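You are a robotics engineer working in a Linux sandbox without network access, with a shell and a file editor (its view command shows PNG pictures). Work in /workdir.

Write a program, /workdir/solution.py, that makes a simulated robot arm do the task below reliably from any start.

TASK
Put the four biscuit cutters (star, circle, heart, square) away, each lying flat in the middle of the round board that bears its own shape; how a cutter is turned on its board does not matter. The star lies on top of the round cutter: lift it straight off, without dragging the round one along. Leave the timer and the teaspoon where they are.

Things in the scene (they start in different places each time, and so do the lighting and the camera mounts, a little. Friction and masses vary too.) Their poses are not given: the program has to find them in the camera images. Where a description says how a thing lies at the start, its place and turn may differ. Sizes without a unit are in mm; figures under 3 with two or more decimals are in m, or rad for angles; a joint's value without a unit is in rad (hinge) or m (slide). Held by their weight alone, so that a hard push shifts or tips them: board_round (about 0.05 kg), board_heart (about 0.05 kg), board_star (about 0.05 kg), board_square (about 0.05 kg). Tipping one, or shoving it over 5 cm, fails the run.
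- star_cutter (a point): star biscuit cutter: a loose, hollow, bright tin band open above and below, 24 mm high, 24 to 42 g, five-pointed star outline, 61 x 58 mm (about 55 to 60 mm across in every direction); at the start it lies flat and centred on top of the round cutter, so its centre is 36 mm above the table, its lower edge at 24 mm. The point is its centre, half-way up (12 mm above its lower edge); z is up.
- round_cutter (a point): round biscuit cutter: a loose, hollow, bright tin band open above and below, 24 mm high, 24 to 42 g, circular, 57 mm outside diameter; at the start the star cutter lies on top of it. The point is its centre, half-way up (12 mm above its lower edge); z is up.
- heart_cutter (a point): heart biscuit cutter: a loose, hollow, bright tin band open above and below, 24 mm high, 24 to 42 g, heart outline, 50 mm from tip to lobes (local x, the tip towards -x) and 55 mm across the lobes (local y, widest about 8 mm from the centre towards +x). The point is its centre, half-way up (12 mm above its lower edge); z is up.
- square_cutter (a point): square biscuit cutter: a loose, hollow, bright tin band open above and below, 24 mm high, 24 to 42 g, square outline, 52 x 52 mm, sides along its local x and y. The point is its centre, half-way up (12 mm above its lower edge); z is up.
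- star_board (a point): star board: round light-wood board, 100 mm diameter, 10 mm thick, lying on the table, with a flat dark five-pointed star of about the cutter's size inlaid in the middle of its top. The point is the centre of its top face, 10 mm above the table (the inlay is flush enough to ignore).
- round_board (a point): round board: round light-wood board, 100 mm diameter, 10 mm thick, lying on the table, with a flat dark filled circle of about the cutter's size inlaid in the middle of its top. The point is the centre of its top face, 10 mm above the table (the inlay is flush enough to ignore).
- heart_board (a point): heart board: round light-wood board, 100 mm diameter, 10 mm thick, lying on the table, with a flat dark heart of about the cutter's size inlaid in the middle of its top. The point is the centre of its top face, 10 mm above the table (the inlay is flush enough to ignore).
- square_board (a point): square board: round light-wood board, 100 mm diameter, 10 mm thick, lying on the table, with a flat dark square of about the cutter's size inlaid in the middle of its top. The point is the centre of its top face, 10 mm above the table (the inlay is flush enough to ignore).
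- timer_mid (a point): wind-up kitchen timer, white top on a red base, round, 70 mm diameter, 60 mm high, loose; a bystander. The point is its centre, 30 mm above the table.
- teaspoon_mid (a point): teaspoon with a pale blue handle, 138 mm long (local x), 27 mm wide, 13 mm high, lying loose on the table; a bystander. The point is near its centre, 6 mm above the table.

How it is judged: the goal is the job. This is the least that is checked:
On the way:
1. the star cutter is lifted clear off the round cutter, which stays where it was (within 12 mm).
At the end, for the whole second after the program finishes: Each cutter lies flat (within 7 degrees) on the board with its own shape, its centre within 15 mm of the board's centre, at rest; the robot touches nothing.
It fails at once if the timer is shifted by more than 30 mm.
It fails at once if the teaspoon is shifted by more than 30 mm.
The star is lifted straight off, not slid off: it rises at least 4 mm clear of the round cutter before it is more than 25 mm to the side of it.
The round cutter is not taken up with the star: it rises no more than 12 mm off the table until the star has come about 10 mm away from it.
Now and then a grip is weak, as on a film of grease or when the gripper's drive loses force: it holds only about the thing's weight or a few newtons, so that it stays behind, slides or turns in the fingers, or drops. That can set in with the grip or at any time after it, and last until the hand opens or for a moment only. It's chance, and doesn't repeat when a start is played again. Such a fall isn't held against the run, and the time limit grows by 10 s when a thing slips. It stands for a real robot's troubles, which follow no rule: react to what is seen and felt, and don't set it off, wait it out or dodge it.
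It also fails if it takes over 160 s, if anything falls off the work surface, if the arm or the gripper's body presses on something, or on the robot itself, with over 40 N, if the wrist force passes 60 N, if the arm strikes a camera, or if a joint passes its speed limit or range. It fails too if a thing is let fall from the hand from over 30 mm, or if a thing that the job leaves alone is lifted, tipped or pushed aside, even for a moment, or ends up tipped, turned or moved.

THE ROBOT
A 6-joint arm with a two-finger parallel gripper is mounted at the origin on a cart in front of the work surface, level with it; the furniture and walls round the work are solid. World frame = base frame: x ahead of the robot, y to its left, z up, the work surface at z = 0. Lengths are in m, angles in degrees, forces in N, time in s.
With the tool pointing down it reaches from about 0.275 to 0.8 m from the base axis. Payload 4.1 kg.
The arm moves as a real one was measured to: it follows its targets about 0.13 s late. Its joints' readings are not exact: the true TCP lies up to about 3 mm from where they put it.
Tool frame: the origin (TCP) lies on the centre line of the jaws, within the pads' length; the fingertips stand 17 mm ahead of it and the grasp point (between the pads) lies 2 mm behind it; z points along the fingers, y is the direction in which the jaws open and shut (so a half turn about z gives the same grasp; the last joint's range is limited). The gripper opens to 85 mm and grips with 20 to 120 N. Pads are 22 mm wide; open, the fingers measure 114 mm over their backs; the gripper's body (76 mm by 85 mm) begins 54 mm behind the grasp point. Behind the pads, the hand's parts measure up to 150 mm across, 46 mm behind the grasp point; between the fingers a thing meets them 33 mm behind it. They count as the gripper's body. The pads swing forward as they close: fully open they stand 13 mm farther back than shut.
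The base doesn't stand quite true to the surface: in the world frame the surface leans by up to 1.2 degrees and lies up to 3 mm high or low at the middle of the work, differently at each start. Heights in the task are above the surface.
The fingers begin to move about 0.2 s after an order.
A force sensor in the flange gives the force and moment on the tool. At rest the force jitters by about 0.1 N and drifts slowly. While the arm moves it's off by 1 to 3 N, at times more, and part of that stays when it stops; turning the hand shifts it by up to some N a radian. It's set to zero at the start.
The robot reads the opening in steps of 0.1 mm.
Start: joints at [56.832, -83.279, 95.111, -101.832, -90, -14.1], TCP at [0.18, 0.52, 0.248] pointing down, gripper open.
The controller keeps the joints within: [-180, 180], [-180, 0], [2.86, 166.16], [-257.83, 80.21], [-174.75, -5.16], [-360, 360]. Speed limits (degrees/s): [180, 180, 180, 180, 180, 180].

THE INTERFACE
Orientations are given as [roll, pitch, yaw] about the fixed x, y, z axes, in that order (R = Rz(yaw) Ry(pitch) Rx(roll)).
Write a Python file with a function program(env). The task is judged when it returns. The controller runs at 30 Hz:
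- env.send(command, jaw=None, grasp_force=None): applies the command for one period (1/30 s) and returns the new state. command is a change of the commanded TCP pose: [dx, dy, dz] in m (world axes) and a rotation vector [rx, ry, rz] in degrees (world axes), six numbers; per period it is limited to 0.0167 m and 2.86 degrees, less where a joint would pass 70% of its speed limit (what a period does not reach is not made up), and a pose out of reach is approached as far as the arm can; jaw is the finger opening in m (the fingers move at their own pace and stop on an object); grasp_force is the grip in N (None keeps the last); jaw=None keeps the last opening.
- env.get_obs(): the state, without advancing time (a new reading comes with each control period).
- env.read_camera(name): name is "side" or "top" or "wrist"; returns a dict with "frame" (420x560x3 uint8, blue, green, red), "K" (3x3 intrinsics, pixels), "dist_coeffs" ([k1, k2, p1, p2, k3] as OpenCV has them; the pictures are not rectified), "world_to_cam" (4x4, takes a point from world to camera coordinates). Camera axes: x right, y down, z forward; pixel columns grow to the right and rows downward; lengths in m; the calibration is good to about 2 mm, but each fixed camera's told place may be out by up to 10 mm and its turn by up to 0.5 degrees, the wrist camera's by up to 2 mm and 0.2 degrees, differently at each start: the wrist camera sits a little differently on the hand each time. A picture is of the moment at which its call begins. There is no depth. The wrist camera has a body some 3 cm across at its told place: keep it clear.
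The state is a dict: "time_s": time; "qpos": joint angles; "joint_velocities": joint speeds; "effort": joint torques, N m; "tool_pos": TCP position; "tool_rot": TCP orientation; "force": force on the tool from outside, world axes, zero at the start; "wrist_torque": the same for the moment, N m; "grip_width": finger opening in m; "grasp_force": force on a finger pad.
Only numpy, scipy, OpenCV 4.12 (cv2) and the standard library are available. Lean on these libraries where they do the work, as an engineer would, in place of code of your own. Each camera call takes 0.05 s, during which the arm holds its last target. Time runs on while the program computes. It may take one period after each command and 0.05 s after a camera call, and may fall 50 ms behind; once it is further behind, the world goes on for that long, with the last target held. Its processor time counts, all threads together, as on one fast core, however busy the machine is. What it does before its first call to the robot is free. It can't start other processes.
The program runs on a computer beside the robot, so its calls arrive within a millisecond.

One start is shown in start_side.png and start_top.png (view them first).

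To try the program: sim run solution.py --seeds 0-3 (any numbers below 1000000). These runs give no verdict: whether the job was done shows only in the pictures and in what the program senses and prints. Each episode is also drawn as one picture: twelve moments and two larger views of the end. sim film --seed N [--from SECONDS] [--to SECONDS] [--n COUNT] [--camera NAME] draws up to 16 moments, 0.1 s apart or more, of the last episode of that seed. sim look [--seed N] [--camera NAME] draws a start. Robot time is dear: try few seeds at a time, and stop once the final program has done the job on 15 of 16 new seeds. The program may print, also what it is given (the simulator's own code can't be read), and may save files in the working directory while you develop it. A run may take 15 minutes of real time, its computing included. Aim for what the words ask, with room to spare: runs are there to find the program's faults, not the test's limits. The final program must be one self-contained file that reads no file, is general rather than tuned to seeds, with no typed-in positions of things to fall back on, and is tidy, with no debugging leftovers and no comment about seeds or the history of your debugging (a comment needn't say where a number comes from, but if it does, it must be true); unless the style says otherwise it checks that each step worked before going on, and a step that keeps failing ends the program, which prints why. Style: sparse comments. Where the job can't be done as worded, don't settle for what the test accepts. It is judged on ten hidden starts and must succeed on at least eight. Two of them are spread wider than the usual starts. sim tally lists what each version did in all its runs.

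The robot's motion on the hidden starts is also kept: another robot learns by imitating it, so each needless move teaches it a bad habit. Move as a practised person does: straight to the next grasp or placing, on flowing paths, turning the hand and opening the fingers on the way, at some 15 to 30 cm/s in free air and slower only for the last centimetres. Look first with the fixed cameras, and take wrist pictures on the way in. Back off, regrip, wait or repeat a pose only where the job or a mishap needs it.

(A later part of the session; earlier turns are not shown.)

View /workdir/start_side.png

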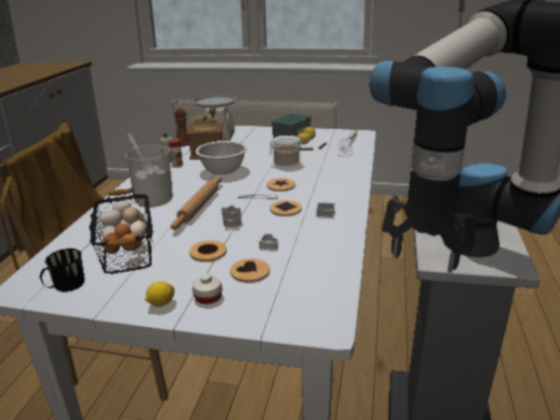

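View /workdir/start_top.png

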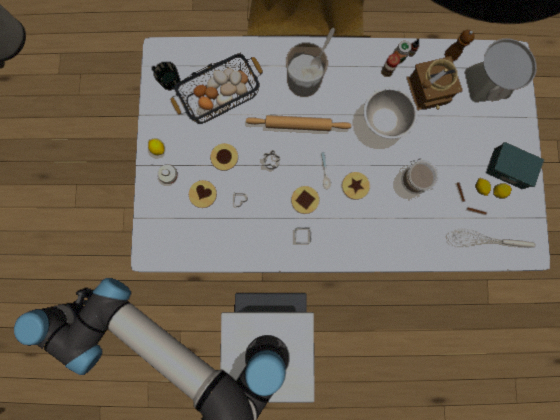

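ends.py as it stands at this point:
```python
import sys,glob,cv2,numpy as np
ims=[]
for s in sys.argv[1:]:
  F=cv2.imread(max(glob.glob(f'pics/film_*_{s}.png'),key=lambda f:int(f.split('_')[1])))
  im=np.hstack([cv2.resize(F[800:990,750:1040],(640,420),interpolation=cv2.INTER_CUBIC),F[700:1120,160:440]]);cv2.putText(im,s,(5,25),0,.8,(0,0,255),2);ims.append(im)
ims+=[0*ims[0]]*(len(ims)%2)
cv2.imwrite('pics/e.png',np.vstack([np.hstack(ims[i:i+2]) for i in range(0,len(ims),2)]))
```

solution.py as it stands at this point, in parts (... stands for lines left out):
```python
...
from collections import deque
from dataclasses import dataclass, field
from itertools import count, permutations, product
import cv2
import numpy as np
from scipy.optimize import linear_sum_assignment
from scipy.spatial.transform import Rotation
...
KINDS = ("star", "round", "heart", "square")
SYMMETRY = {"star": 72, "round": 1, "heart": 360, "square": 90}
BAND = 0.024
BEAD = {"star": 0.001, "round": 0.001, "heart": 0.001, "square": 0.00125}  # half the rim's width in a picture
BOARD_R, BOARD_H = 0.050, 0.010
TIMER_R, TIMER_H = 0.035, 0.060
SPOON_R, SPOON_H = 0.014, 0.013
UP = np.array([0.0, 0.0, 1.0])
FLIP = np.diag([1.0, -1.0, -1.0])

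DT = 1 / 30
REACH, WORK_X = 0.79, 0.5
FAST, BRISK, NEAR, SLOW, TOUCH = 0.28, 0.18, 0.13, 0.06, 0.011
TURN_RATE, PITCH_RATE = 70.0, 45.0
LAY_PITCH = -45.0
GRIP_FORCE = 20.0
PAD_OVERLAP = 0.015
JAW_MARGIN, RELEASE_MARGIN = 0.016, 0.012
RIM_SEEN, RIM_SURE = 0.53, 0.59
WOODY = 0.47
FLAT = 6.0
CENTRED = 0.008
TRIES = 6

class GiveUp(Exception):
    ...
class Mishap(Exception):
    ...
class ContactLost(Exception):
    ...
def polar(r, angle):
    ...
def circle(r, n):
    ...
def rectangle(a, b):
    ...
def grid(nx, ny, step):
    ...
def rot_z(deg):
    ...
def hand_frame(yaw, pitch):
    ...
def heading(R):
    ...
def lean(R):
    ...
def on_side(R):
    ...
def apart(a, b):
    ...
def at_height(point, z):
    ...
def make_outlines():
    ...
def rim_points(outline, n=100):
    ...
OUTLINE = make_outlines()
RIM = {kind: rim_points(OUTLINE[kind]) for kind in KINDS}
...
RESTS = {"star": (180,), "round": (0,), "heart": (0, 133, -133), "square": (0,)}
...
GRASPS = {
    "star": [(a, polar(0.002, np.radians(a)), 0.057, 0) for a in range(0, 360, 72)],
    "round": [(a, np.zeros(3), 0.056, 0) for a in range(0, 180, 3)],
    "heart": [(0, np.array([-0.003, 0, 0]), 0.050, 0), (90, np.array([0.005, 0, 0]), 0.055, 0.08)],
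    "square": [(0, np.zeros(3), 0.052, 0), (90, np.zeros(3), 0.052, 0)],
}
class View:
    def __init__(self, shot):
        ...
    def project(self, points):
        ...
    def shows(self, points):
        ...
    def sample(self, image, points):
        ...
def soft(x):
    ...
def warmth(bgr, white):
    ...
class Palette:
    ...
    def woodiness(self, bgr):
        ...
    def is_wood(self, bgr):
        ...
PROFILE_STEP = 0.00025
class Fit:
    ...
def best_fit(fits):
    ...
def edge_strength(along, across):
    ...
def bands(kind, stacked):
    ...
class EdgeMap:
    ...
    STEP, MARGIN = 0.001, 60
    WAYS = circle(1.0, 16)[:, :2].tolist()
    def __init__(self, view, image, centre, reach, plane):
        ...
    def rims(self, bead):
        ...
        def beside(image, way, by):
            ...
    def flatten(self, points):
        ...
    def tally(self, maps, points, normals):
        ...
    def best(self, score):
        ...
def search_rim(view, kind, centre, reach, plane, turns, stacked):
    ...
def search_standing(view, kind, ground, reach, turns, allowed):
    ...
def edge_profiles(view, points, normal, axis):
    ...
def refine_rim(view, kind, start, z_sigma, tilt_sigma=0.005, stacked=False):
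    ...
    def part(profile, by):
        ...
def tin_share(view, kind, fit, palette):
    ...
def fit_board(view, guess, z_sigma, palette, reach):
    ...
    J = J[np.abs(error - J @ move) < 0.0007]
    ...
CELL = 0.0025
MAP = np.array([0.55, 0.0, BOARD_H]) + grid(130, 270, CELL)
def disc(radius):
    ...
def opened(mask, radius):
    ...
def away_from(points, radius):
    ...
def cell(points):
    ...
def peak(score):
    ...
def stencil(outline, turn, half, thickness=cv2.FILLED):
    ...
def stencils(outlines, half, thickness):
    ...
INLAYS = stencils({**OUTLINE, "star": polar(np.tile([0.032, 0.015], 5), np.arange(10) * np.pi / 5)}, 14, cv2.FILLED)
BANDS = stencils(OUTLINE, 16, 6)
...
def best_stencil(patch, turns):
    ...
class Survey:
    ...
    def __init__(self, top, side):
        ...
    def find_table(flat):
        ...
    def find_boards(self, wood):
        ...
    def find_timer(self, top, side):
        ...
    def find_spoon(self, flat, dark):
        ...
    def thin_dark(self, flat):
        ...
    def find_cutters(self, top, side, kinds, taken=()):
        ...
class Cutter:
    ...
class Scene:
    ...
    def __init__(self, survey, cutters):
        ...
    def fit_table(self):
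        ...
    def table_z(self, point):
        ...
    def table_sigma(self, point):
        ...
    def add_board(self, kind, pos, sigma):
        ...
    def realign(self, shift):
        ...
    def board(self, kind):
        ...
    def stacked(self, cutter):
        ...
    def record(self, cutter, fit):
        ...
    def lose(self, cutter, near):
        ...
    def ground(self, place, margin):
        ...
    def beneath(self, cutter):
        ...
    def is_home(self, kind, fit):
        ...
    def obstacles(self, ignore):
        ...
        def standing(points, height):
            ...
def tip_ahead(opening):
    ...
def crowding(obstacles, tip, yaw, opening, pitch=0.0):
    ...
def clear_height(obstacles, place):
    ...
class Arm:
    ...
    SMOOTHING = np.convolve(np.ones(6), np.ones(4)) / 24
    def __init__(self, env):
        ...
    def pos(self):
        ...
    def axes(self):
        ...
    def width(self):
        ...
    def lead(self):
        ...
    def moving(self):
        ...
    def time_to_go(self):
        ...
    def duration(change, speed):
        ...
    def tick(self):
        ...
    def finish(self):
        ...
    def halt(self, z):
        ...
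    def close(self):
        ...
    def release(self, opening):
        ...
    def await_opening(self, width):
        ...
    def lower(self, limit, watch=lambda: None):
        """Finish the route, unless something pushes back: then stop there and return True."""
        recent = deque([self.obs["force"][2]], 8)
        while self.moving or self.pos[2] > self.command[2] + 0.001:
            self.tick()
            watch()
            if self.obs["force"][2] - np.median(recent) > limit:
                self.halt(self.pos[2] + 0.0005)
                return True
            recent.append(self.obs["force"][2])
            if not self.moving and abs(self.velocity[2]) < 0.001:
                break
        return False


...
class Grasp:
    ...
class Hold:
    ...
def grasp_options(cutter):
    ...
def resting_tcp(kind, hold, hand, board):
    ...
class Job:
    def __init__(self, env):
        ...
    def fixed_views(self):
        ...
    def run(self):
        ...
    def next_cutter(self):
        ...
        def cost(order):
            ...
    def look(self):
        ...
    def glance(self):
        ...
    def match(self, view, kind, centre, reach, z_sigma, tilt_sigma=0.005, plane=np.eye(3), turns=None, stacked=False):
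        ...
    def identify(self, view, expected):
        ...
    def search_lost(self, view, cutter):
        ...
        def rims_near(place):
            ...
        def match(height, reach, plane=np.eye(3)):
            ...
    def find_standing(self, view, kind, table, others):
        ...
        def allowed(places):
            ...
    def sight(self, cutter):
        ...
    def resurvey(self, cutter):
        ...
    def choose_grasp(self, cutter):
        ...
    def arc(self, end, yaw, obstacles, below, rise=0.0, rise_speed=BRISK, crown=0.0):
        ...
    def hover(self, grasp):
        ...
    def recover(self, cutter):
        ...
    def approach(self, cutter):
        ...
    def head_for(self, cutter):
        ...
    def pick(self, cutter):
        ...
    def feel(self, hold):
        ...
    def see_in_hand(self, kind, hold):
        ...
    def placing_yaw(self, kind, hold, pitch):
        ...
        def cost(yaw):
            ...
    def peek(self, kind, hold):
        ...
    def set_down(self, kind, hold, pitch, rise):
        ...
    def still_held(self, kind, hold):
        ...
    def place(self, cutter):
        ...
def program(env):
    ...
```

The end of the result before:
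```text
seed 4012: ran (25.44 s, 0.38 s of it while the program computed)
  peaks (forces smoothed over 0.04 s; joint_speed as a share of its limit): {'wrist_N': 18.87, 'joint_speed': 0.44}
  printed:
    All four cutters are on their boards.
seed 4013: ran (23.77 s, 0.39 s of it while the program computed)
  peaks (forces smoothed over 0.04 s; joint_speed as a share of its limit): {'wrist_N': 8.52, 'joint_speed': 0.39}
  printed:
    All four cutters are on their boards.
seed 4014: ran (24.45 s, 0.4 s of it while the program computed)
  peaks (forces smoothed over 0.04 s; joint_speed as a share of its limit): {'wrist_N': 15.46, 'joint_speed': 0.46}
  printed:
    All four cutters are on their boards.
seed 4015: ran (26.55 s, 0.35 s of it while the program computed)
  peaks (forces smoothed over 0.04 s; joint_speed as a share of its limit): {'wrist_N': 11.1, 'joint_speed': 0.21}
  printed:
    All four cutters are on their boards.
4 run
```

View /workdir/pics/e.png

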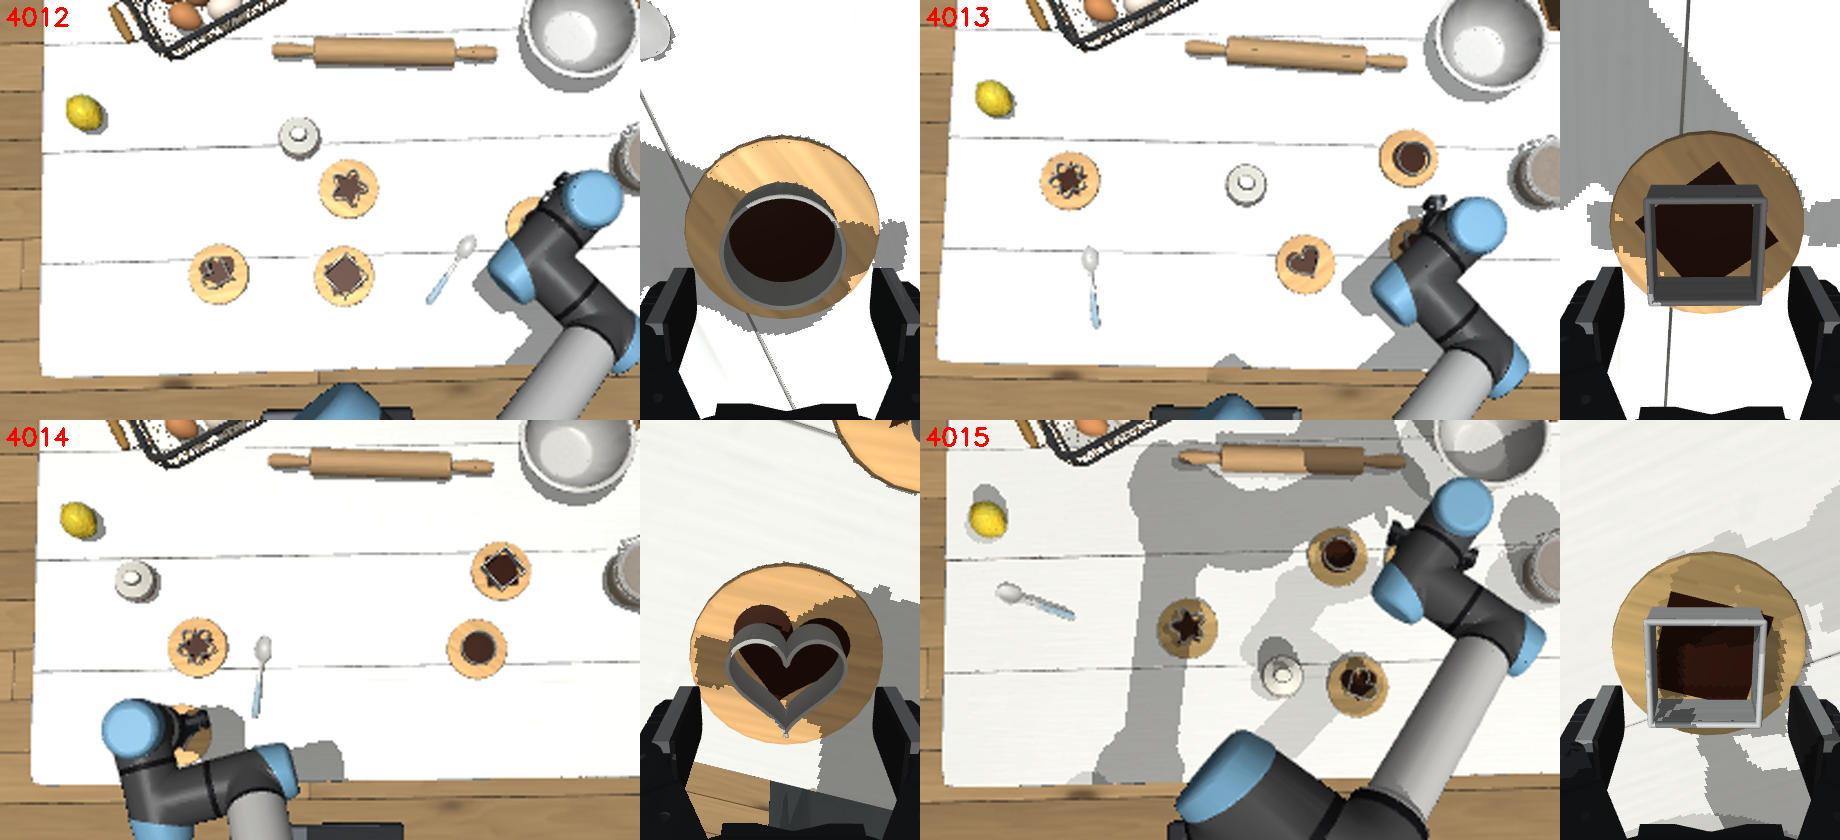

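```bash
cd /workdir && for s in 4000 4001 4002 4009; do sim film --seed $s --from 0 --to 24 --n 6 --camera top; done; md5sum solution.py; sim tally | tail -40
```

```text
picture: /workdir/pics/part_4_4000.png
picture: /workdir/pics/part_5_4001.png
picture: /workdir/pics/part_6_4002.png
picture: /workdir/pics/part_7_4009.png
aaa4c9b092a499cbc336e43647b712ee  solution.py
versions 1-8: 12 runs
version 9, devstand.py: 1 runs, on seeds 26; peak wrist force 43 N, highest fall 2 mm, largest shift of a thing to be left alone 0 mm
version 10, devstand.py: 1 runs, on seeds 35; peak wrist force 14 N, highest fall 3 mm, largest shift of a thing to be left alone 0 mm
version 11, devdrop.py: 2 runs, on seeds 14,29; peak wrist force 14 N, highest fall 25 mm, largest shift of a thing to be left alone 0 mm
version 12, solution.py: 4 runs, on seeds 1000-1003; peak wrist force 33 N, highest fall 0 mm, largest shift of a thing to be left alone 0 mm
version 13, dev.py: 1 runs, on seeds 1000; peak wrist force 33 N, highest fall 0 mm, largest shift of a thing to be left alone 0 mm
version 14, solution.py: 8 runs, on seeds 2000-2007; peak wrist force 25 N, highest fall 0 mm, largest shift of a thing to be left alone 0 mm
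version 15, dev.py: 1 runs, on seeds 2006; peak wrist force 16 N, highest fall 0 mm, largest shift of a thing to be left alone 0 mm
version 16, dev.py: 1 runs, on seeds 2006; peak wrist force 16 N, highest fall 0 mm, largest shift of a thing to be left alone 0 mm
version 17, solution.py: 8 runs, on seeds 3000-3007; peak wrist force 18 N, highest fall 18 mm, largest shift of a thing to be left alone 0 mm
version 18, dev.py: 2 runs, on seeds 3003,3007; peak wrist force 14 N, highest fall 0 mm, largest shift of a thing to be left alone 0 mm
version 19, solution.py: 1 runs, on seeds 3007; peak wrist force 13 N, highest fall 0 mm, largest shift of a thing to be left alone 0 mm
version 20, solution.py as it stands: 16 runs, on seeds 4000-4015; peak wrist force 20 N, highest fall 15 mm, largest shift of a thing to be left alone 0 mm
```

```bash
cd /workdir && sim tally --help 2>&1 | head -20; sim --help 2>&1 | head -30
```

```bash
cd /workdir && python3 -c "
import cv2,numpy as np
ims=[cv2.imread(f'pics/part_{i}_{s}.png') for i,s in zip((4,5,6,7),(4000,4001,4002,4009))]
print([i.shape for i in ims])
h=min(i.shape[0] for i in ims);w=min(i.shape[1] for i in ims)
m=np.vstack([np.hstack([i[:h,:w] for i in ims[:2]]),np.hstack([i[:h,:w] for i in ims[2:]])])
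cv2.imwrite('pics/m.png',m);print(m.shape)"
```

View /workdir/pics/m.png

```text
usage: sim tally [-h] [program]

positional arguments:
  program

options:
  -h, --help  show this help message and exit
usage: sim [-h] {run,look,film,tally} ...

positional arguments:
  {run,look,film,tally}

options:
  -h, --help            show this help message and exit
```

```text
[(600, 1200, 3), (600, 1200, 3), (600, 1200, 3), (600, 1200, 3)]
(1200, 2400, 3)
```

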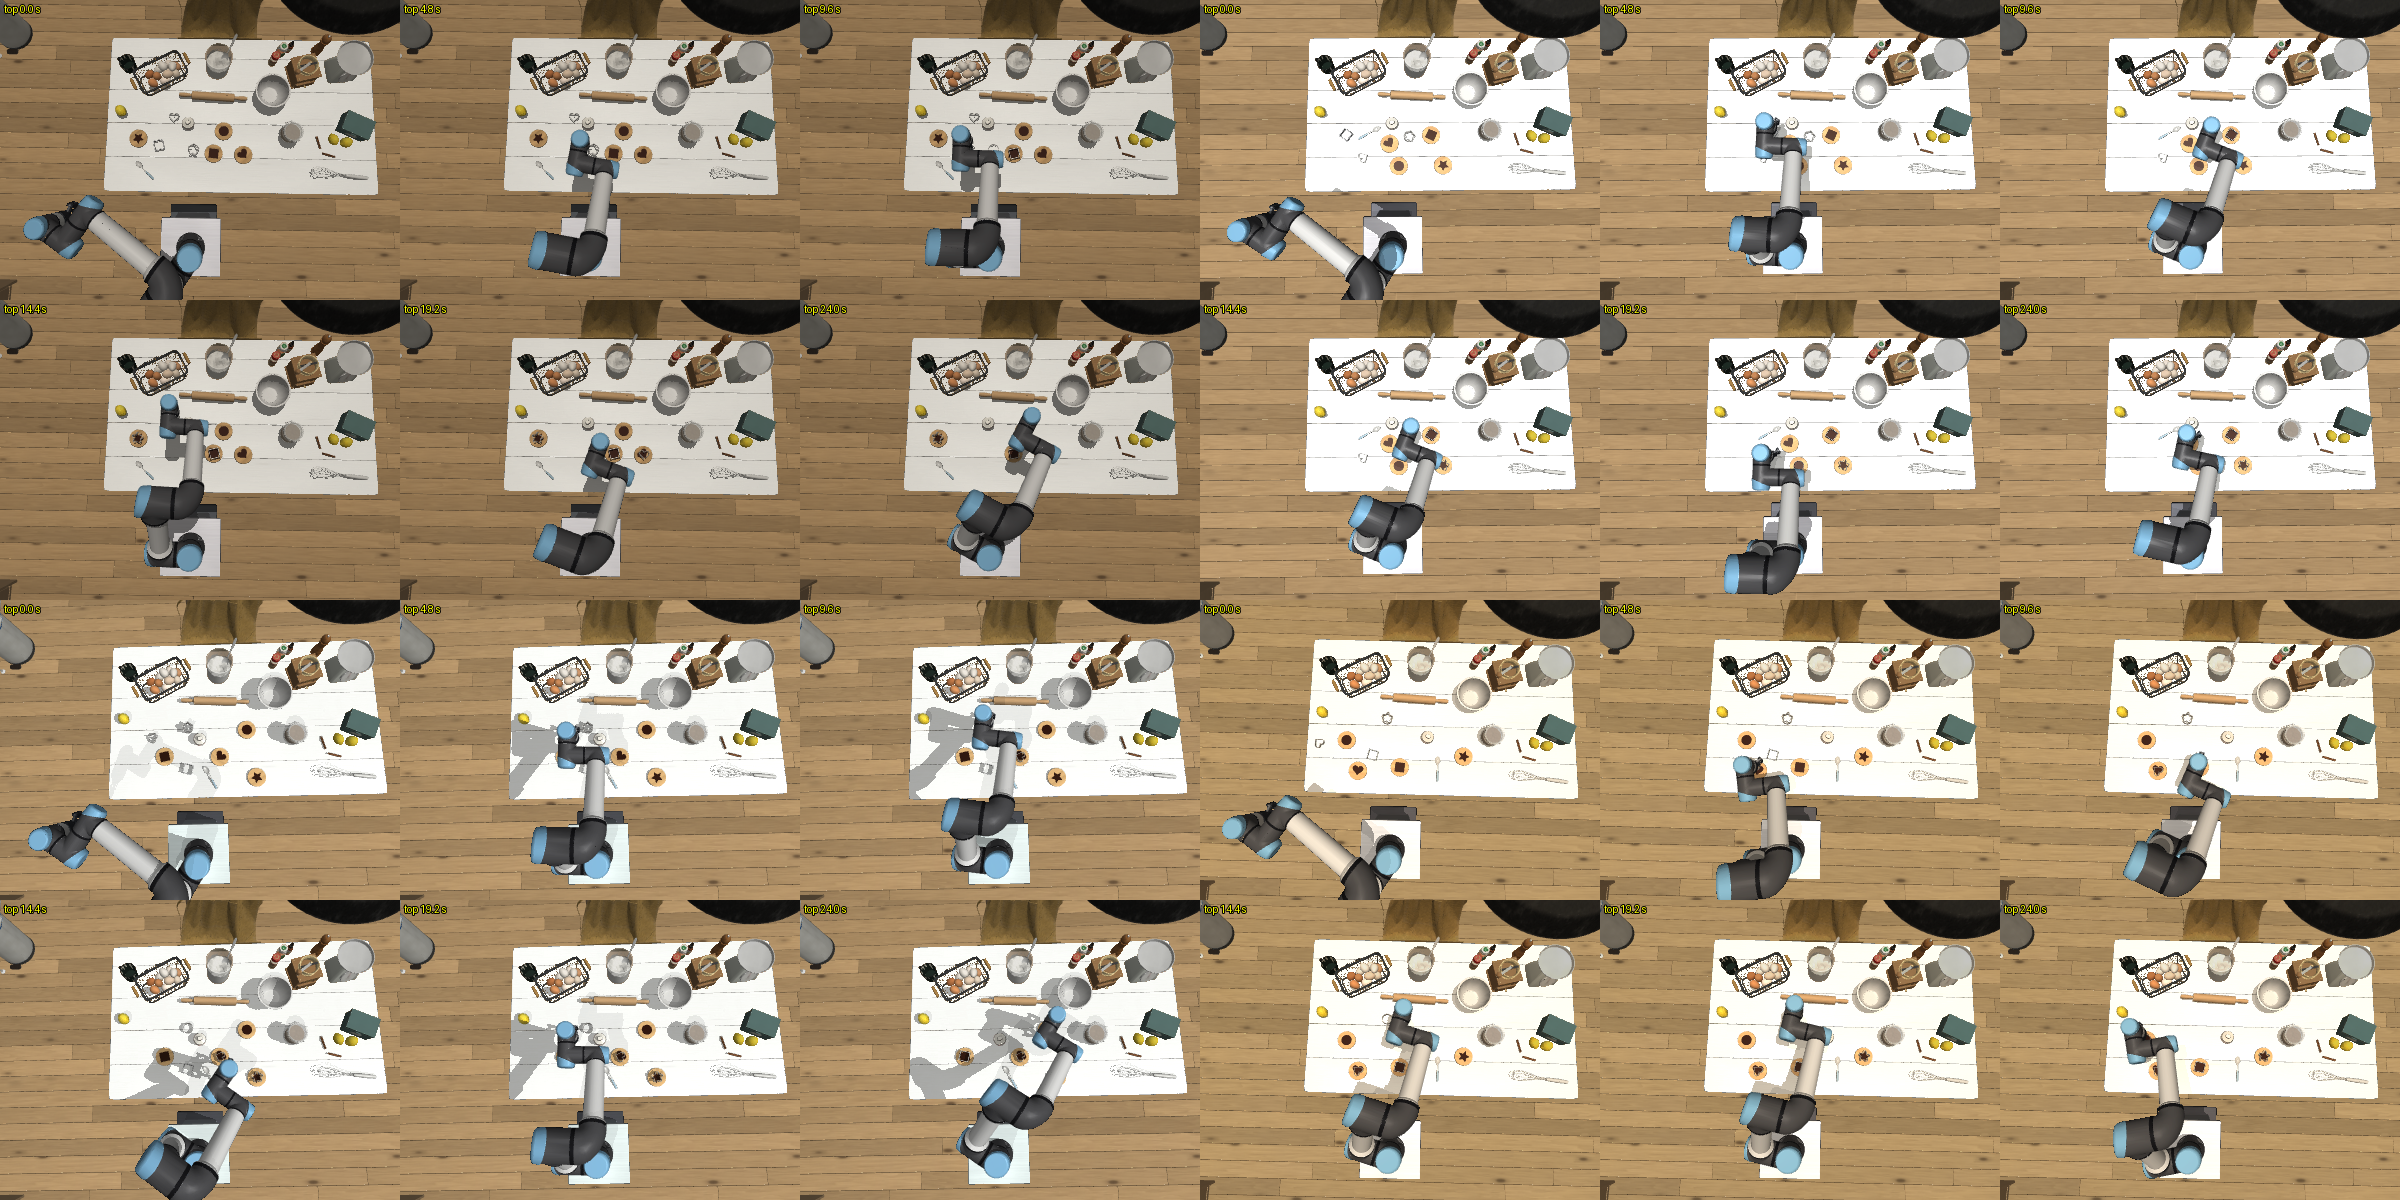

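```bash
cd /workdir && cat harness.py; ls data | tr '\n' ' '; cat plot.py; grep -n 'DBG(' src.py
```

```bash
cd /workdir && time sim film --seed 4000 --from 4 --to 7 --n 16 --camera wrist; sim film --help
```

```text

import pickle as _pk, os as _os
_T=[0]
def DBG(*a):
    f=lambda x: (np.round(np.asarray(x)*1000,1).tolist() if isinstance(x,np.ndarray) else (round(float(x),4) if isinstance(x,(float,np.floating)) else x))
    _L['dbg'].append((_T[0],len(_L['shots'])-1,a)); print(f'{_T[0]:.2f}',*[f(x) for x in a])
_L={'shots':[],'obs':[],'dbg':[]}
class _Env:
    def __init__(s,e): s.e=e
    def get_obs(s): return s.e.get_obs()
    def send(s,c,jaw=None,grasp_force=None):
        o=s.e.send(c,jaw=jaw,grasp_force=grasp_force);_T[0]=o['time_s'];_L['obs'].append((c,jaw,o));return o
    def read_camera(s,n):
        o=s.e.get_obs();c=s.e.read_camera(n);_L['shots'].append(dict(c,name=n,obs=o));return c
_program=program
def program(env):
    try: _program(_Env(env))
    finally:
        n=len([f for f in _os.listdir('data') if f.startswith('run_')]);_pk.dump(_L,open(f'data/run_{n}.pkl','wb'));print('log',n)
look_side_0.png look_side_1.png look_side_10.png look_side_11.png look_side_12.png look_side_13.png look_side_14.png look_side_15.png look_side_16.png look_side_17.png look_side_18.png look_side_19.png look_side_2.png look_side_20.png look_side_21.png look_side_22.png look_side_23.png look_side_24.png look_side_25.png look_side_26.png look_side_27.png look_side_28.png look_side_29.png look_side_3.png look_side_30.png look_side_31.png look_side_32.png look_side_33.png look_side_34.png look_side_35.png look_side_36.png look_side_37.png look_side_38.png look_side_39.png look_side_4.png look_side_40.png look_side_41.png look_side_42.png look_side_43.png look_side_44.png look_side_45.png look_side_46.png look_side_47.png look_side_48.png look_side_49.png look_side_5.png look_side_50.png look_side_51.png look_side_52.png look_side_53.png look_side_54.png look_side_55.png look_side_56.png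 look_side_57.png look_side_58.png look_side_59.png look_side_6.png look_side_7.png look_side_8.png look_side_9.png look_top_0.png look_top_1.png look_top_10.png look_top_11.png look_top_12.png look_top_13.png look_top_14.png look_top_15.png look_top_16.png look_top_17.png look_top_18.png look_top_19.png look_top_2.png look_top_20.png look_top_21.png look_top_22.png look_top_23.png look_top_24.png look_top_25.png look_top_26.png look_top_27.png look_top_28.png look_top_29.png look_top_3.png look_top_30.png look_top_31.png look_top_32.png look_top_33.png look_top_34.png look_top_35.png look_top_36.png look_top_37.png look_top_38.png look_top_39.png look_top_4.png look_top_40.png look_top_41.png look_top_42.png look_top_43.png look_top_44.png look_top_45.png look_top_46.png look_top_47.png look_top_48.png look_top_49.png look_top_5.png look_top_50.png look_top_51.png look_top_52.png look_top_53.png look_top_54.png look_top_55.png look_top_56.png look_top_57.png look_top_58.png look_top_59.png look_top_6.png look_top_7.png look_top_8.png look_top_9.png looks.pkl probe_15.pkl probe_20.pkl probe_23.pkl run_0.pkl run_1.pkl run_10.pkl run_11.pkl run_12.pkl run_13.pkl run_14.pkl run_15.pkl run_16.pkl run_2.pkl run_3.pkl run_4.pkl run_5.pkl run_6.pkl run_7.pkl run_8.pkl run_9.pkl import pickle,sys,cv2,numpy as np
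L=pickle.load(open(f'data/run_{sys.argv[1]}.pkl','rb'));O=[o for _,_,o in L['obs']]
t=np.array([o['time_s'] for o in O]);P=np.array([o['tool_pos'] for o in O]);F=np.array([o['force'] for o in O])
v=np.r_[0,np.linalg.norm(np.diff(P,axis=0),axis=1)/np.diff(t)]
rows=[('z',P[:,2],0,.16),('speed',v,0,.35),('yaw',np.unwrap([o['tool_rot'][2] for o in O],period=360),-60,240),('width',np.array([o['grip_width'] for o in O]),.04,.09),('gf',np.array([o['grasp_force'] for o in O]),0,30),('|F|',np.linalg.norm(F,axis=1),0,30)]
W=1800;im=np.full((len(rows)*170,W,3),255,'u1')
for k,(n,y,a,b) in enumerate(rows):
  for s in range(int(t[-1])+1): cv2.line(im,(int(s/t[-1]*W),k*170),(int(s/t[-1]*W),k*170+165),(225,225,225));cv2.putText(im,str(s),(int(s/t[-1]*W),k*170+165),0,.35,(0,0,0))
  cv2.polylines(im,[np.c_[t/t[-1]*W,k*170+165-np.clip((y-a)/(b-a),0,1)*160].astype('i4')],False,(200,0,0),1,cv2.LINE_AA);cv2.putText(im,f'{n} {a}..{b}',(5,k*170+15),0,.5,(0,0,255))
cv2.imwrite('pics/p.png',im)
896:                    DBG("board", kind, found[0], found[1])
913:        DBG("match", kind, start.quality, fit.quality, fit.pos, heading(fit.R), lean(fit.R), centre[2])
980:            DBG("standing", fit.quality, fits[-1].quality, fits[-1].pos, fits[-1].R[:, 2])
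1090:            DBG("second", cutter.kind, fit.quality, fit.pos, heading(fit.R), scene.table_z(fit.pos))
1094:        DBG("grasp", grasp.pos, grasp.yaw, grasp.width, crowding(scene.obstacles([cutter.kind, "round"]), grasp.pos - 0.013 * UP, grasp.yaw, grasp.width + JAW_MARGIN))
1107:        DBG("closed", arm.width, arm.obs["grasp_force"], arm.obs["force"])
1182:        DBG("held", kind, seen, hold.offset, arm.width, arm.obs["grasp_force"])
1193:        DBG("touch", arm.pos - goal, scene.board(kind), scene.table_z(goal))
1232:        DBG("after", kind, fit.quality, fit.pos - scene.board(kind), lean(fit.R))
```

```text
picture: /workdir/pics/part_8_4000.png
usage: sim film [-h] [--seed SEED] [--from START] [--to STOP] [--n N]
                [--camera CAMERA]

options:
  -h, --help       show this help message and exit
  --seed SEED
  --from START
  --to STOP
  --n N
  --camera CAMERA

real	0m2.042s
user	0m0.025s
sys	0m0.004s
```

```bash
cd /workdir && cat > t16.py <<'E'
import pickle,numpy as np
for k in range(1,17):
    L=pickle.load(open(f'data/run_{k}.pkl','rb'));O=[o for _,_,o in L['obs']]
    t=np.array([o['time_s'] for o in O]);P=np.array([o['tool_pos'] for o in O]);F=np.array([o['force'] for o in O])[:,2]
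    held=None;out=[]
    for T,_,a in L['dbg']:
        if a[0]=='held':held=T
        if a[0]=='touch' and held:
            i,j=np.searchsorted(t,[held,T]);goal=P[j,2]-a[1][2]
            d=[F[n]-np.median(F[max(i,n-8):n]) for n in range(i+1,j+1)];h=P[i+1:j+1,2]-goal
            d=np.array(d);m=h>0.004
            out.append(f"h0={h[0]*1e3:.0f} end={a[1][2]*1e3:.1f} free={d[m].max() if m.any() else 0:.1f}@{h[m][d[m].argmax()]*1e3 if m.any() else 0:.0f}")
            held=None
    print(k,' | '.join(out))
E
python3 t16.py
```

View /workdir/pics/part_8_4000.png

```text
Traceback (most recent call last):
  File "/workdir/t16.py", line 9, in <module>
    i,j=np.searchsorted(t,[held,T]);goal=P[j,2]-a[1][2]
                                                ~~~~^^^
TypeError: 'bool' object is not subscriptable
```

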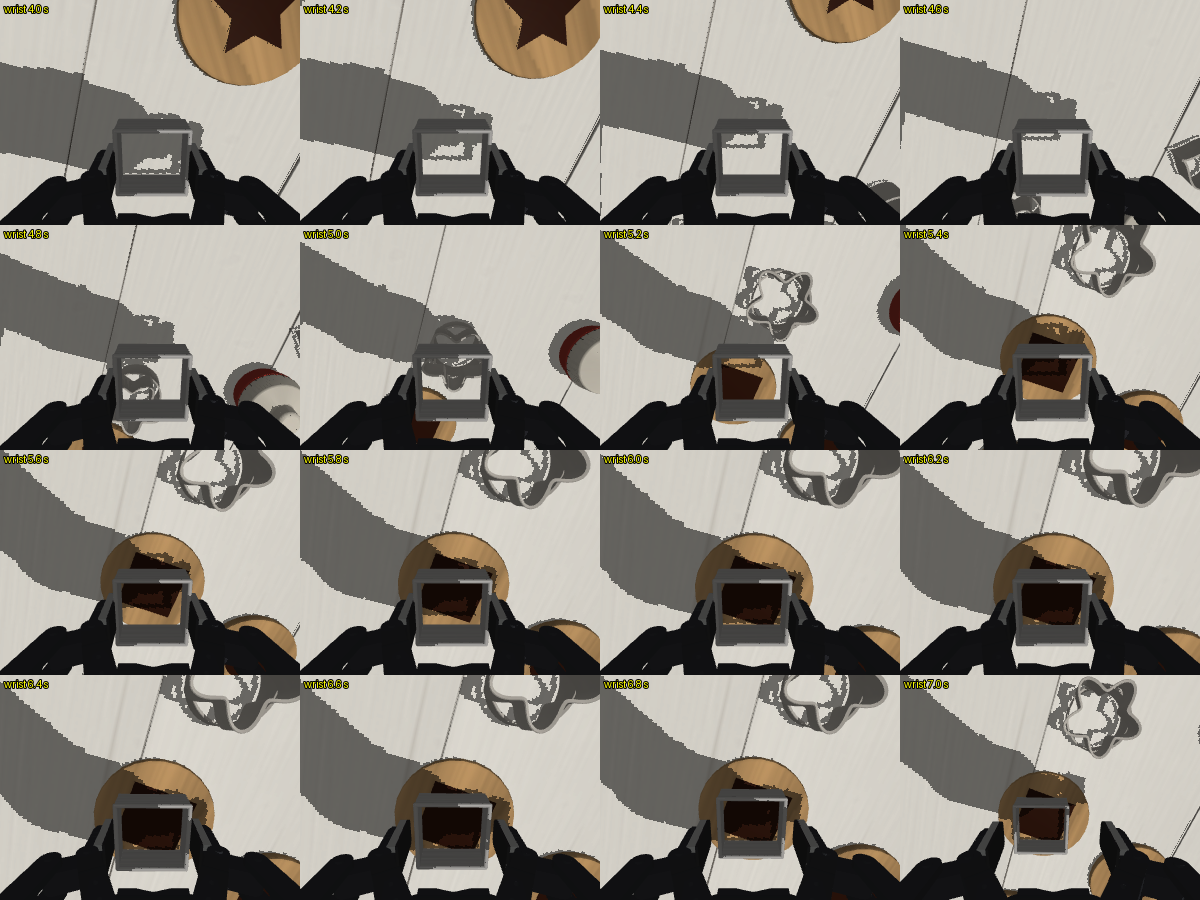

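```bash
cd /workdir && sed -i "s/if a\[0\]=='touch' and held:/if a[0]=='touch' and held:\n            a=[x for x in a if not isinstance(x,(bool,np.bool_))]/" t16.py && python3 t16.py
```

```text
1 h0=35 end=-0.2 free=1.1@29 | h0=30 end=-2.5 free=1.3@24 | h0=31 end=0.1 free=1.4@17 | h0=31 end=-0.1 free=1.2@30
2 h0=30 end=0.3 free=1.0@30 | h0=33 end=0.8 free=1.4@33 | h0=32 end=2.7 free=1.3@20 | h0=31 end=-0.3 free=2.0@31
3 h0=29 end=-1.5 free=0.6@7 | h0=31 end=-4.0 free=1.4@7 | h0=29 end=-2.1 free=1.9@29 | h0=30 end=-0.3 free=1.4@24
4 h0=42 end=-3.3 free=1.6@5 | h0=35 end=1.0 free=1.6@31 | h0=31 end=0.9 free=1.6@30 | h0=34 end=0.1 free=0.7@20
5 h0=25 end=0.4 free=1.0@9 | h0=31 end=-0.2 free=0.7@31 | h0=29 end=-1.5 free=1.1@11 | h0=30 end=-5.7 free=0.7@29
6 h0=35 end=3.2 free=1.9@35
7 h0=30 end=-0.8 free=2.4@30
8 h0=44 end=10.3 free=56.7@10 | h0=35 end=-2.9 free=1.7@21 | h0=14 end=-5.8 free=1.0@21 | h0=32 end=-0.6 free=1.0@19 | h0=34 end=1.6 free=1.2@19 | h0=21 end=-2.4 free=1.3@9 | h0=45 end=8.0 free=19.7@9
9 h0=31 end=0.7 free=0.7@19 | h0=35 end=-2.9 free=1.2@35 | h0=35 end=-1.4 free=0.9@16 | h0=31 end=0.0 free=1.2@10 | h0=39 end=-0.8 free=1.7@26 | h0=39 end=-0.5 free=1.5@35 | h0=30 end=-1.0 free=1.6@35
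10 h0=27 end=-0.3 free=1.3@17 | h0=31 end=-3.3 free=2.2@31 | h0=30 end=1.0 free=0.7@18
11 h0=29 end=-5.7 free=1.2@27 | h0=22 end=-0.2 free=1.2@8 | h0=22 end=-1.5 free=1.5@26 | h0=32 end=0.2 free=0.9@32
12 h0=32 end=-0.3 free=1.2@31 | h0=44 end=-0.8 free=1.1@25 | h0=33 end=-5.7 free=1.1@15 | h0=34 end=4.5 free=40.5@4
13 h0=29 end=-4.3 free=1.2@5 | h0=28 end=0.8 free=0.9@33 | h0=33 end=2.5 free=1.1@33 | h0=32 end=0.4 free=1.6@32 | h0=30 end=1.9 free=1.5@15
14 h0=35 end=-5.8 free=1.4@11 | h0=31 end=-0.5 free=1.9@31 | h0=31 end=-0.1 free=1.2@27 | h0=32 end=0.8 free=1.7@9
15 h0=25 end=-1.6 free=1.0@25
16 h0=30 end=-2.2 free=1.1@29 | h0=30 end=-0.3 free=1.4@19 | h0=30 end=-1.9 free=1.1@28 | h0=30 end=-0.9 free=1.1@30
```

```bash
cd /workdir && cat > t17.py <<'E'
import pickle,numpy as np
np.set_printoptions(precision=1,suppress=True,linewidth=200)
pk=[]
for k in range(1,17):
    L=pickle.load(open(f'data/run_{k}.pkl','rb'));O=[o for _,_,o in L['obs']]
    t=np.array([o['time_s'] for o in O]);P=np.array([o['tool_pos'] for o in O]);F=np.array([o['force'] for o in O])[:,2]
    g=None
    for T,_,a in L['dbg']:
        if a[0]=='touch' and k in (8,12,13,16,9):
            a=[x for x in a if not isinstance(x,(bool,np.bool_))]
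            j=np.searchsorted(t,T);goal=P[j,2]-a[1][2]
            print(k,'h',(P[j-5:j+9,2]-goal)*1e3,'\n   F',F[j-5:j+9]-np.median(F[j-12:j-4]))
    d=np.array([F[n]-np.median(F[n-8:n]) for n in range(8,len(F))])
    air=P[8:,2]>0.075
    pk.append(np.sort(d[air])[-3:])
print(np.array(pk).T)
E
python3 t17.py; grep -n 'lower(' src.py
```

```text
8 h [18.9 16.9 14.9 12.9 11.1 10.3 10.3 10.7 11.  11.2 11.4 11.4 11.5 11.5] 
   F [ 1.   1.4  0.7  0.9 21.2 57.9 43.5 21.5 11.8  6.5  3.6  2.2  0.8  1.3]
8 h [-1.2 -1.6 -2.  -2.3 -2.7 -2.9 -2.9 -2.7 -2.6 -2.5 -2.4 -2.3 -2.3 -2.2] 
   F [ 0.2  0.2 -0.1 -0.5  3.9 11.   7.8  2.5  0.7 -0.3 -0.5 -0.6  0.   0.2]
8 h [-4.5 -4.8 -5.1 -5.4 -5.6 -5.8 -5.9 -5.9 -6.  -6.  -6.  -6.  -6.  -6. ] 
   F [0.1 0.2 0.4 1.  1.2 1.3 1.2 0.6 1.  1.  0.6 0.5 1.5 0.8]
8 h [ 0.9  0.5  0.2 -0.1 -0.4 -0.6 -0.6 -0.4 -0.3 -0.1 -0.   0.   0.1  0.1] 
   F [ 0.7  0.5  1.3  2.6  4.8  6.8  5.7  3.2  1.7  1.5  0.8  0.6  0.3 -0.1]
8 h [3.3 2.8 2.4 2.1 1.8 1.6 1.5 1.7 1.9 2.1 2.2 2.2 2.2 2.3] 
   F [ 0.  -0.3 -0.5  0.6  3.2  4.7  3.9  2.   0.7  0.   0.2 -0.1  0.5 -0.2]
8 h [-1.  -1.4 -1.7 -2.1 -2.4 -2.4 -2.4 -2.2 -2.1 -2.1 -2.  -2.  -1.9 -1.9] 
   F [-0.3  0.4 -0.1 -0.6  9.9 14.9 10.3  1.9 -0.2 -0.2 -0.1  0.   0.5  0.4]
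8 h [16.7 14.7 12.7 10.9  9.3  8.   7.5  7.9  8.4  8.9  9.2  9.4  9.6  9.7] 
   F [ 0.4  0.3 -1.3 -0.4 19.6 15.3  6.8  4.2  1.   0.1  0.3  0.2  0.6  0.1]
9 h [2.1 1.7 1.3 1.  0.7 0.7 0.8 0.9 0.9 1.  1.1 1.1 1.2 1.2] 
   F [ 0.3  0.1  0.7  0.1  3.9 10.3  5.6  0.4 -0.   0.1 -0.2  0.1 -0.1  0.3]
9 h [-1.2 -1.6 -2.  -2.3 -2.6 -2.9 -2.9 -2.7 -2.5 -2.4 -2.3 -2.2 -2.2 -2.2] 
   F [-0.3 -0.6 -0.8  0.5  3.6  6.   5.   1.5  0.3  0.5  0.  -0.5 -0.1  0.2]
9 h [ 0.2 -0.2 -0.5 -0.9 -1.2 -1.4 -1.3 -1.2 -1.  -0.9 -0.8 -0.8 -0.7 -0.7] 
   F [ 0.1  0.2 -0.   0.9  3.5  6.1  5.   2.3  0.7  0.7  0.   0.2 -0.   0.6]
9 h [1.5 1.1 0.7 0.4 0.1 0.  0.1 0.2 0.3 0.4 0.4 0.5 0.5 0.5] 
   F [-0.  -0.5 -0.4 -0.7  6.5  8.7  6.   1.2 -0.3 -0.2 -0.  -0.4  0.1 -0.1]
9 h [ 0.8  0.4  0.  -0.3 -0.6 -0.8 -0.8 -0.6 -0.4 -0.3 -0.2 -0.1 -0.1 -0.1] 
   F [-0.7 -0.8 -0.8  1.7  4.3  7.   5.4  2.6  1.3  0.8  0.8 -0.1  0.1  0.2]
9 h [ 1.1  0.7  0.4  0.  -0.2 -0.5 -0.5 -0.3 -0.1  0.1  0.2  0.2  0.3  0.3] 
   F [ 0.3  0.4 -0.   1.2  3.6  4.8  3.8  2.2  1.4  0.7  0.5  0.2 -0.   0.1]
9 h [ 0.4  0.1 -0.3 -0.7 -0.9 -1.  -0.9 -0.7 -0.6 -0.6 -0.5 -0.5 -0.4 -0.4] 
   F [ 0.5 -0.1 -0.2  1.6 12.2 17.6 12.3  3.3  0.3 -0.1 -0.2 -0.4  0.2 -0.3]
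12 h [ 1.1  0.7  0.4  0.  -0.2 -0.3 -0.2 -0.1 -0.   0.1  0.1  0.2  0.2  0.2] 
   F [-0.  -0.1  0.3  0.6  9.7 13.4  9.6  2.   1.  -0.   0.2  0.2  0.6  0.3]
12 h [ 0.5  0.1 -0.2 -0.6 -0.8 -0.8 -0.8 -0.6 -0.5 -0.4 -0.3 -0.3 -0.3 -0.3] 
   F [ 0.2  0.   0.   2.1  6.3  8.1  5.2  1.2  0.2 -0.2 -0.2 -0.6 -0.1 -0.1]
12 h [-4.5 -4.8 -5.1 -5.3 -5.5 -5.7 -5.8 -5.8 -5.9 -5.9 -5.9 -5.9 -6.  -6. ] 
   F [-0.2 -0.1 -0.5 -0.6 -0.6 -0.3 -0.1 -0.3 -0.   0.1 -0.4 -0.3 -0.8 -1.2]
12 h [9.4 7.9 6.5 5.3 4.5 4.5 4.6 4.8 4.9 5.  5.  5.  5.  5. ] 
   F [-0.2 -0.5 -0.2 -0.1 29.9 40.3 29.7  9.5  2.9  2.1  0.3 -0.1 -0.2 -0.3]
13 h [-3.  -3.3 -3.7 -4.1 -4.2 -4.3 -4.2 -4.1 -4.  -4.  -3.9 -3.8 -3.8 -3.8] 
   F [-0.1 -1.1 -0.7 -0.6 15.4 19.7 10.6  1.1 -1.  -0.8 -0.7 -0.9 -0.5 -1. ]
13 h [2.5 2.1 1.7 1.3 0.9 0.8 0.9 1.  1.  1.1 1.2 1.3 1.3 1.4] 
   F [ 0.3  0.3 -0.2  0.1  7.8 17.5  8.4 -0.2 -0.1 -0.5 -0.9 -0.3 -0.1 -0.2]
13 h [5.3 4.4 3.6 3.  2.6 2.5 2.6 2.7 2.8 2.8 2.9 3.  3.  3. ] 
   F [ 0.7  0.5 -0.1  0.6 11.4 14.6 10.1  3.1  0.9  0.8  0.6  1.   1.3  1.1]
13 h [1.9 1.5 1.1 0.7 0.4 0.4 0.4 0.6 0.7 0.7 0.8 0.9 0.9 0.9] 
   F [-0.6  0.1  0.1  0.1 12.4 18.9 13.2  2.7 -0.5 -0.2 -0.6 -0.6 -0.8 -0.6]
13 h [4.3 3.5 2.9 2.4 2.  1.9 2.  2.1 2.1 2.2 2.3 2.4 2.4 2.5] 
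   F [ 0.  -0.2 -0.4  0.   5.7  7.6  4.   0.  -0.3 -0.1 -0.  -0.2  0.1 -0.3]
16 h [-0.6 -1.  -1.4 -1.7 -2.  -2.2 -2.1 -1.9 -1.8 -1.8 -1.7 -1.6 -1.6 -1.6] 
   F [-1.2  0.5 -0.   0.3  9.6 16.1 11.9  2.1  0.  -0.   0.1 -0.1  0.1  0.2]
16 h [ 1.2  0.8  0.5  0.1 -0.2 -0.3 -0.2 -0.1  0.1  0.1  0.2  0.2  0.3  0.3] 
   F [ 0.1  0.1 -0.1 -0.2 11.  16.9 12.3  3.5 -0.6 -0.2 -0.2 -0.4 -0.4 -0.1]
16 h [-0.5 -0.8 -1.2 -1.6 -1.8 -1.9 -1.8 -1.7 -1.6 -1.6 -1.5 -1.4 -1.4 -1.4] 
   F [-0.   0.1  0.3  0.   6.6  8.8  4.8  0.2 -0.5 -0.4 -0.1 -0.1  0.  -0. ]
16 h [ 0.5  0.2 -0.2 -0.6 -0.8 -0.9 -0.8 -0.7 -0.7 -0.6 -0.5 -0.4 -0.4 -0.4] 
   F [-0.1  0.2 -0.1 -0.8  8.8 15.6  7.9 -0.  -1.1 -0.7 -0.7 -1.  -0.5 -0.6]
[[2.1 2.3 2.7 2.7 2.3 2.3 3.2 2.9 3.  2.6 2.6 2.6 2.2 2.2 2.6 2.2]
 [2.2 2.4 2.8 2.8 2.3 2.4 3.9 3.1 3.5 2.8 2.7 2.7 2.3 2.2 2.6 2.4]
 [3.  2.7 3.3 3.  2.5 3.4 4.4 3.7 4.  2.9 3.  2.7 2.4 2.3 2.7 2.5]]
784:    def lower(self, limit, watch=lambda: None):
1101:        if arm.lower(8.0):
1192:        arm.lower(2.5, lambda: self.feel(hold))
```

```bash
cd /workdir && python3 - <<'E'
s=open('src.py').read()
def rep(a,b):
    global s
    assert s.count(a)==1,a
    s=s.replace(a,b)
rep("GRIP_FORCE = 20.0\n","GRIP_FORCE = 20.0\nLIGHT_PUSH, FIRM_PUSH = 2.5, 8.0\n")
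rep("def lower(self, limit, watch=lambda: None):","def lower(self, touch_below=-np.inf, watch=lambda: None):")
rep("""            if self.obs["force"][2] - np.median(recent) > limit:
""","""            # The force reading is off while the arm moves fast, so a light push counts only where a touch is due.
            if self.obs["force"][2] - np.median(recent) > (LIGHT_PUSH if self.pos[2] < touch_below else FIRM_PUSH):
""")
rep("arm.lower(8.0)","arm.lower()")
rep("arm.lower(2.5, lambda","arm.lower(goal[2] + 0.005, lambda")
open('src.py','w').write(s)
E
grep -v 'DBG(' src.py > solution.py; awk 'length>125' solution.py; md5sum solution.py; sim run solution.py --seeds 5000-5003 2>&1 | grep -v drawn; python3 ends.py 5000 5001 5002 5003; sim tally | tail -1
```

View /workdir/pics/e.png

```text
d9f22f8fc318d7244b037029bd56b2ee  solution.py
seed 5000: ran (24.41 s, 0.38 s of it while the program computed)
  peaks (forces smoothed over 0.04 s; joint_speed as a share of its limit): {'wrist_N': 11.62, 'joint_speed': 0.35}
  printed:
    All four cutters are on their boards.
seed 5001: ran (24.23 s, 0.4 s of it while the program computed)
  peaks (forces smoothed over 0.04 s; joint_speed as a share of its limit): {'wrist_N': 14.01, 'joint_speed': 0.41}
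  printed:
    All four cutters are on their boards.
seed 5002: ran (23.82 s, 0.39 s of it while the program computed)
  peaks (forces smoothed over 0.04 s; joint_speed as a share of its limit): {'wrist_N': 15.34, 'joint_speed': 0.24}
  printed:
    All four cutters are on their boards.
seed 5003: ran (27.23 s, 0.38 s of it while the program computed)
  peaks (forces smoothed over 0.04 s; joint_speed as a share of its limit): {'wrist_N': 12.14, 'joint_speed': 0.38}
  printed:
    All four cutters are on their boards.
4 run
version 21, solution.py as it stands: 4 runs, on seeds 5000-5003; peak wrist force 15 N, highest fall 0 mm, largest shift of a thing to be left alone 0 mm
```

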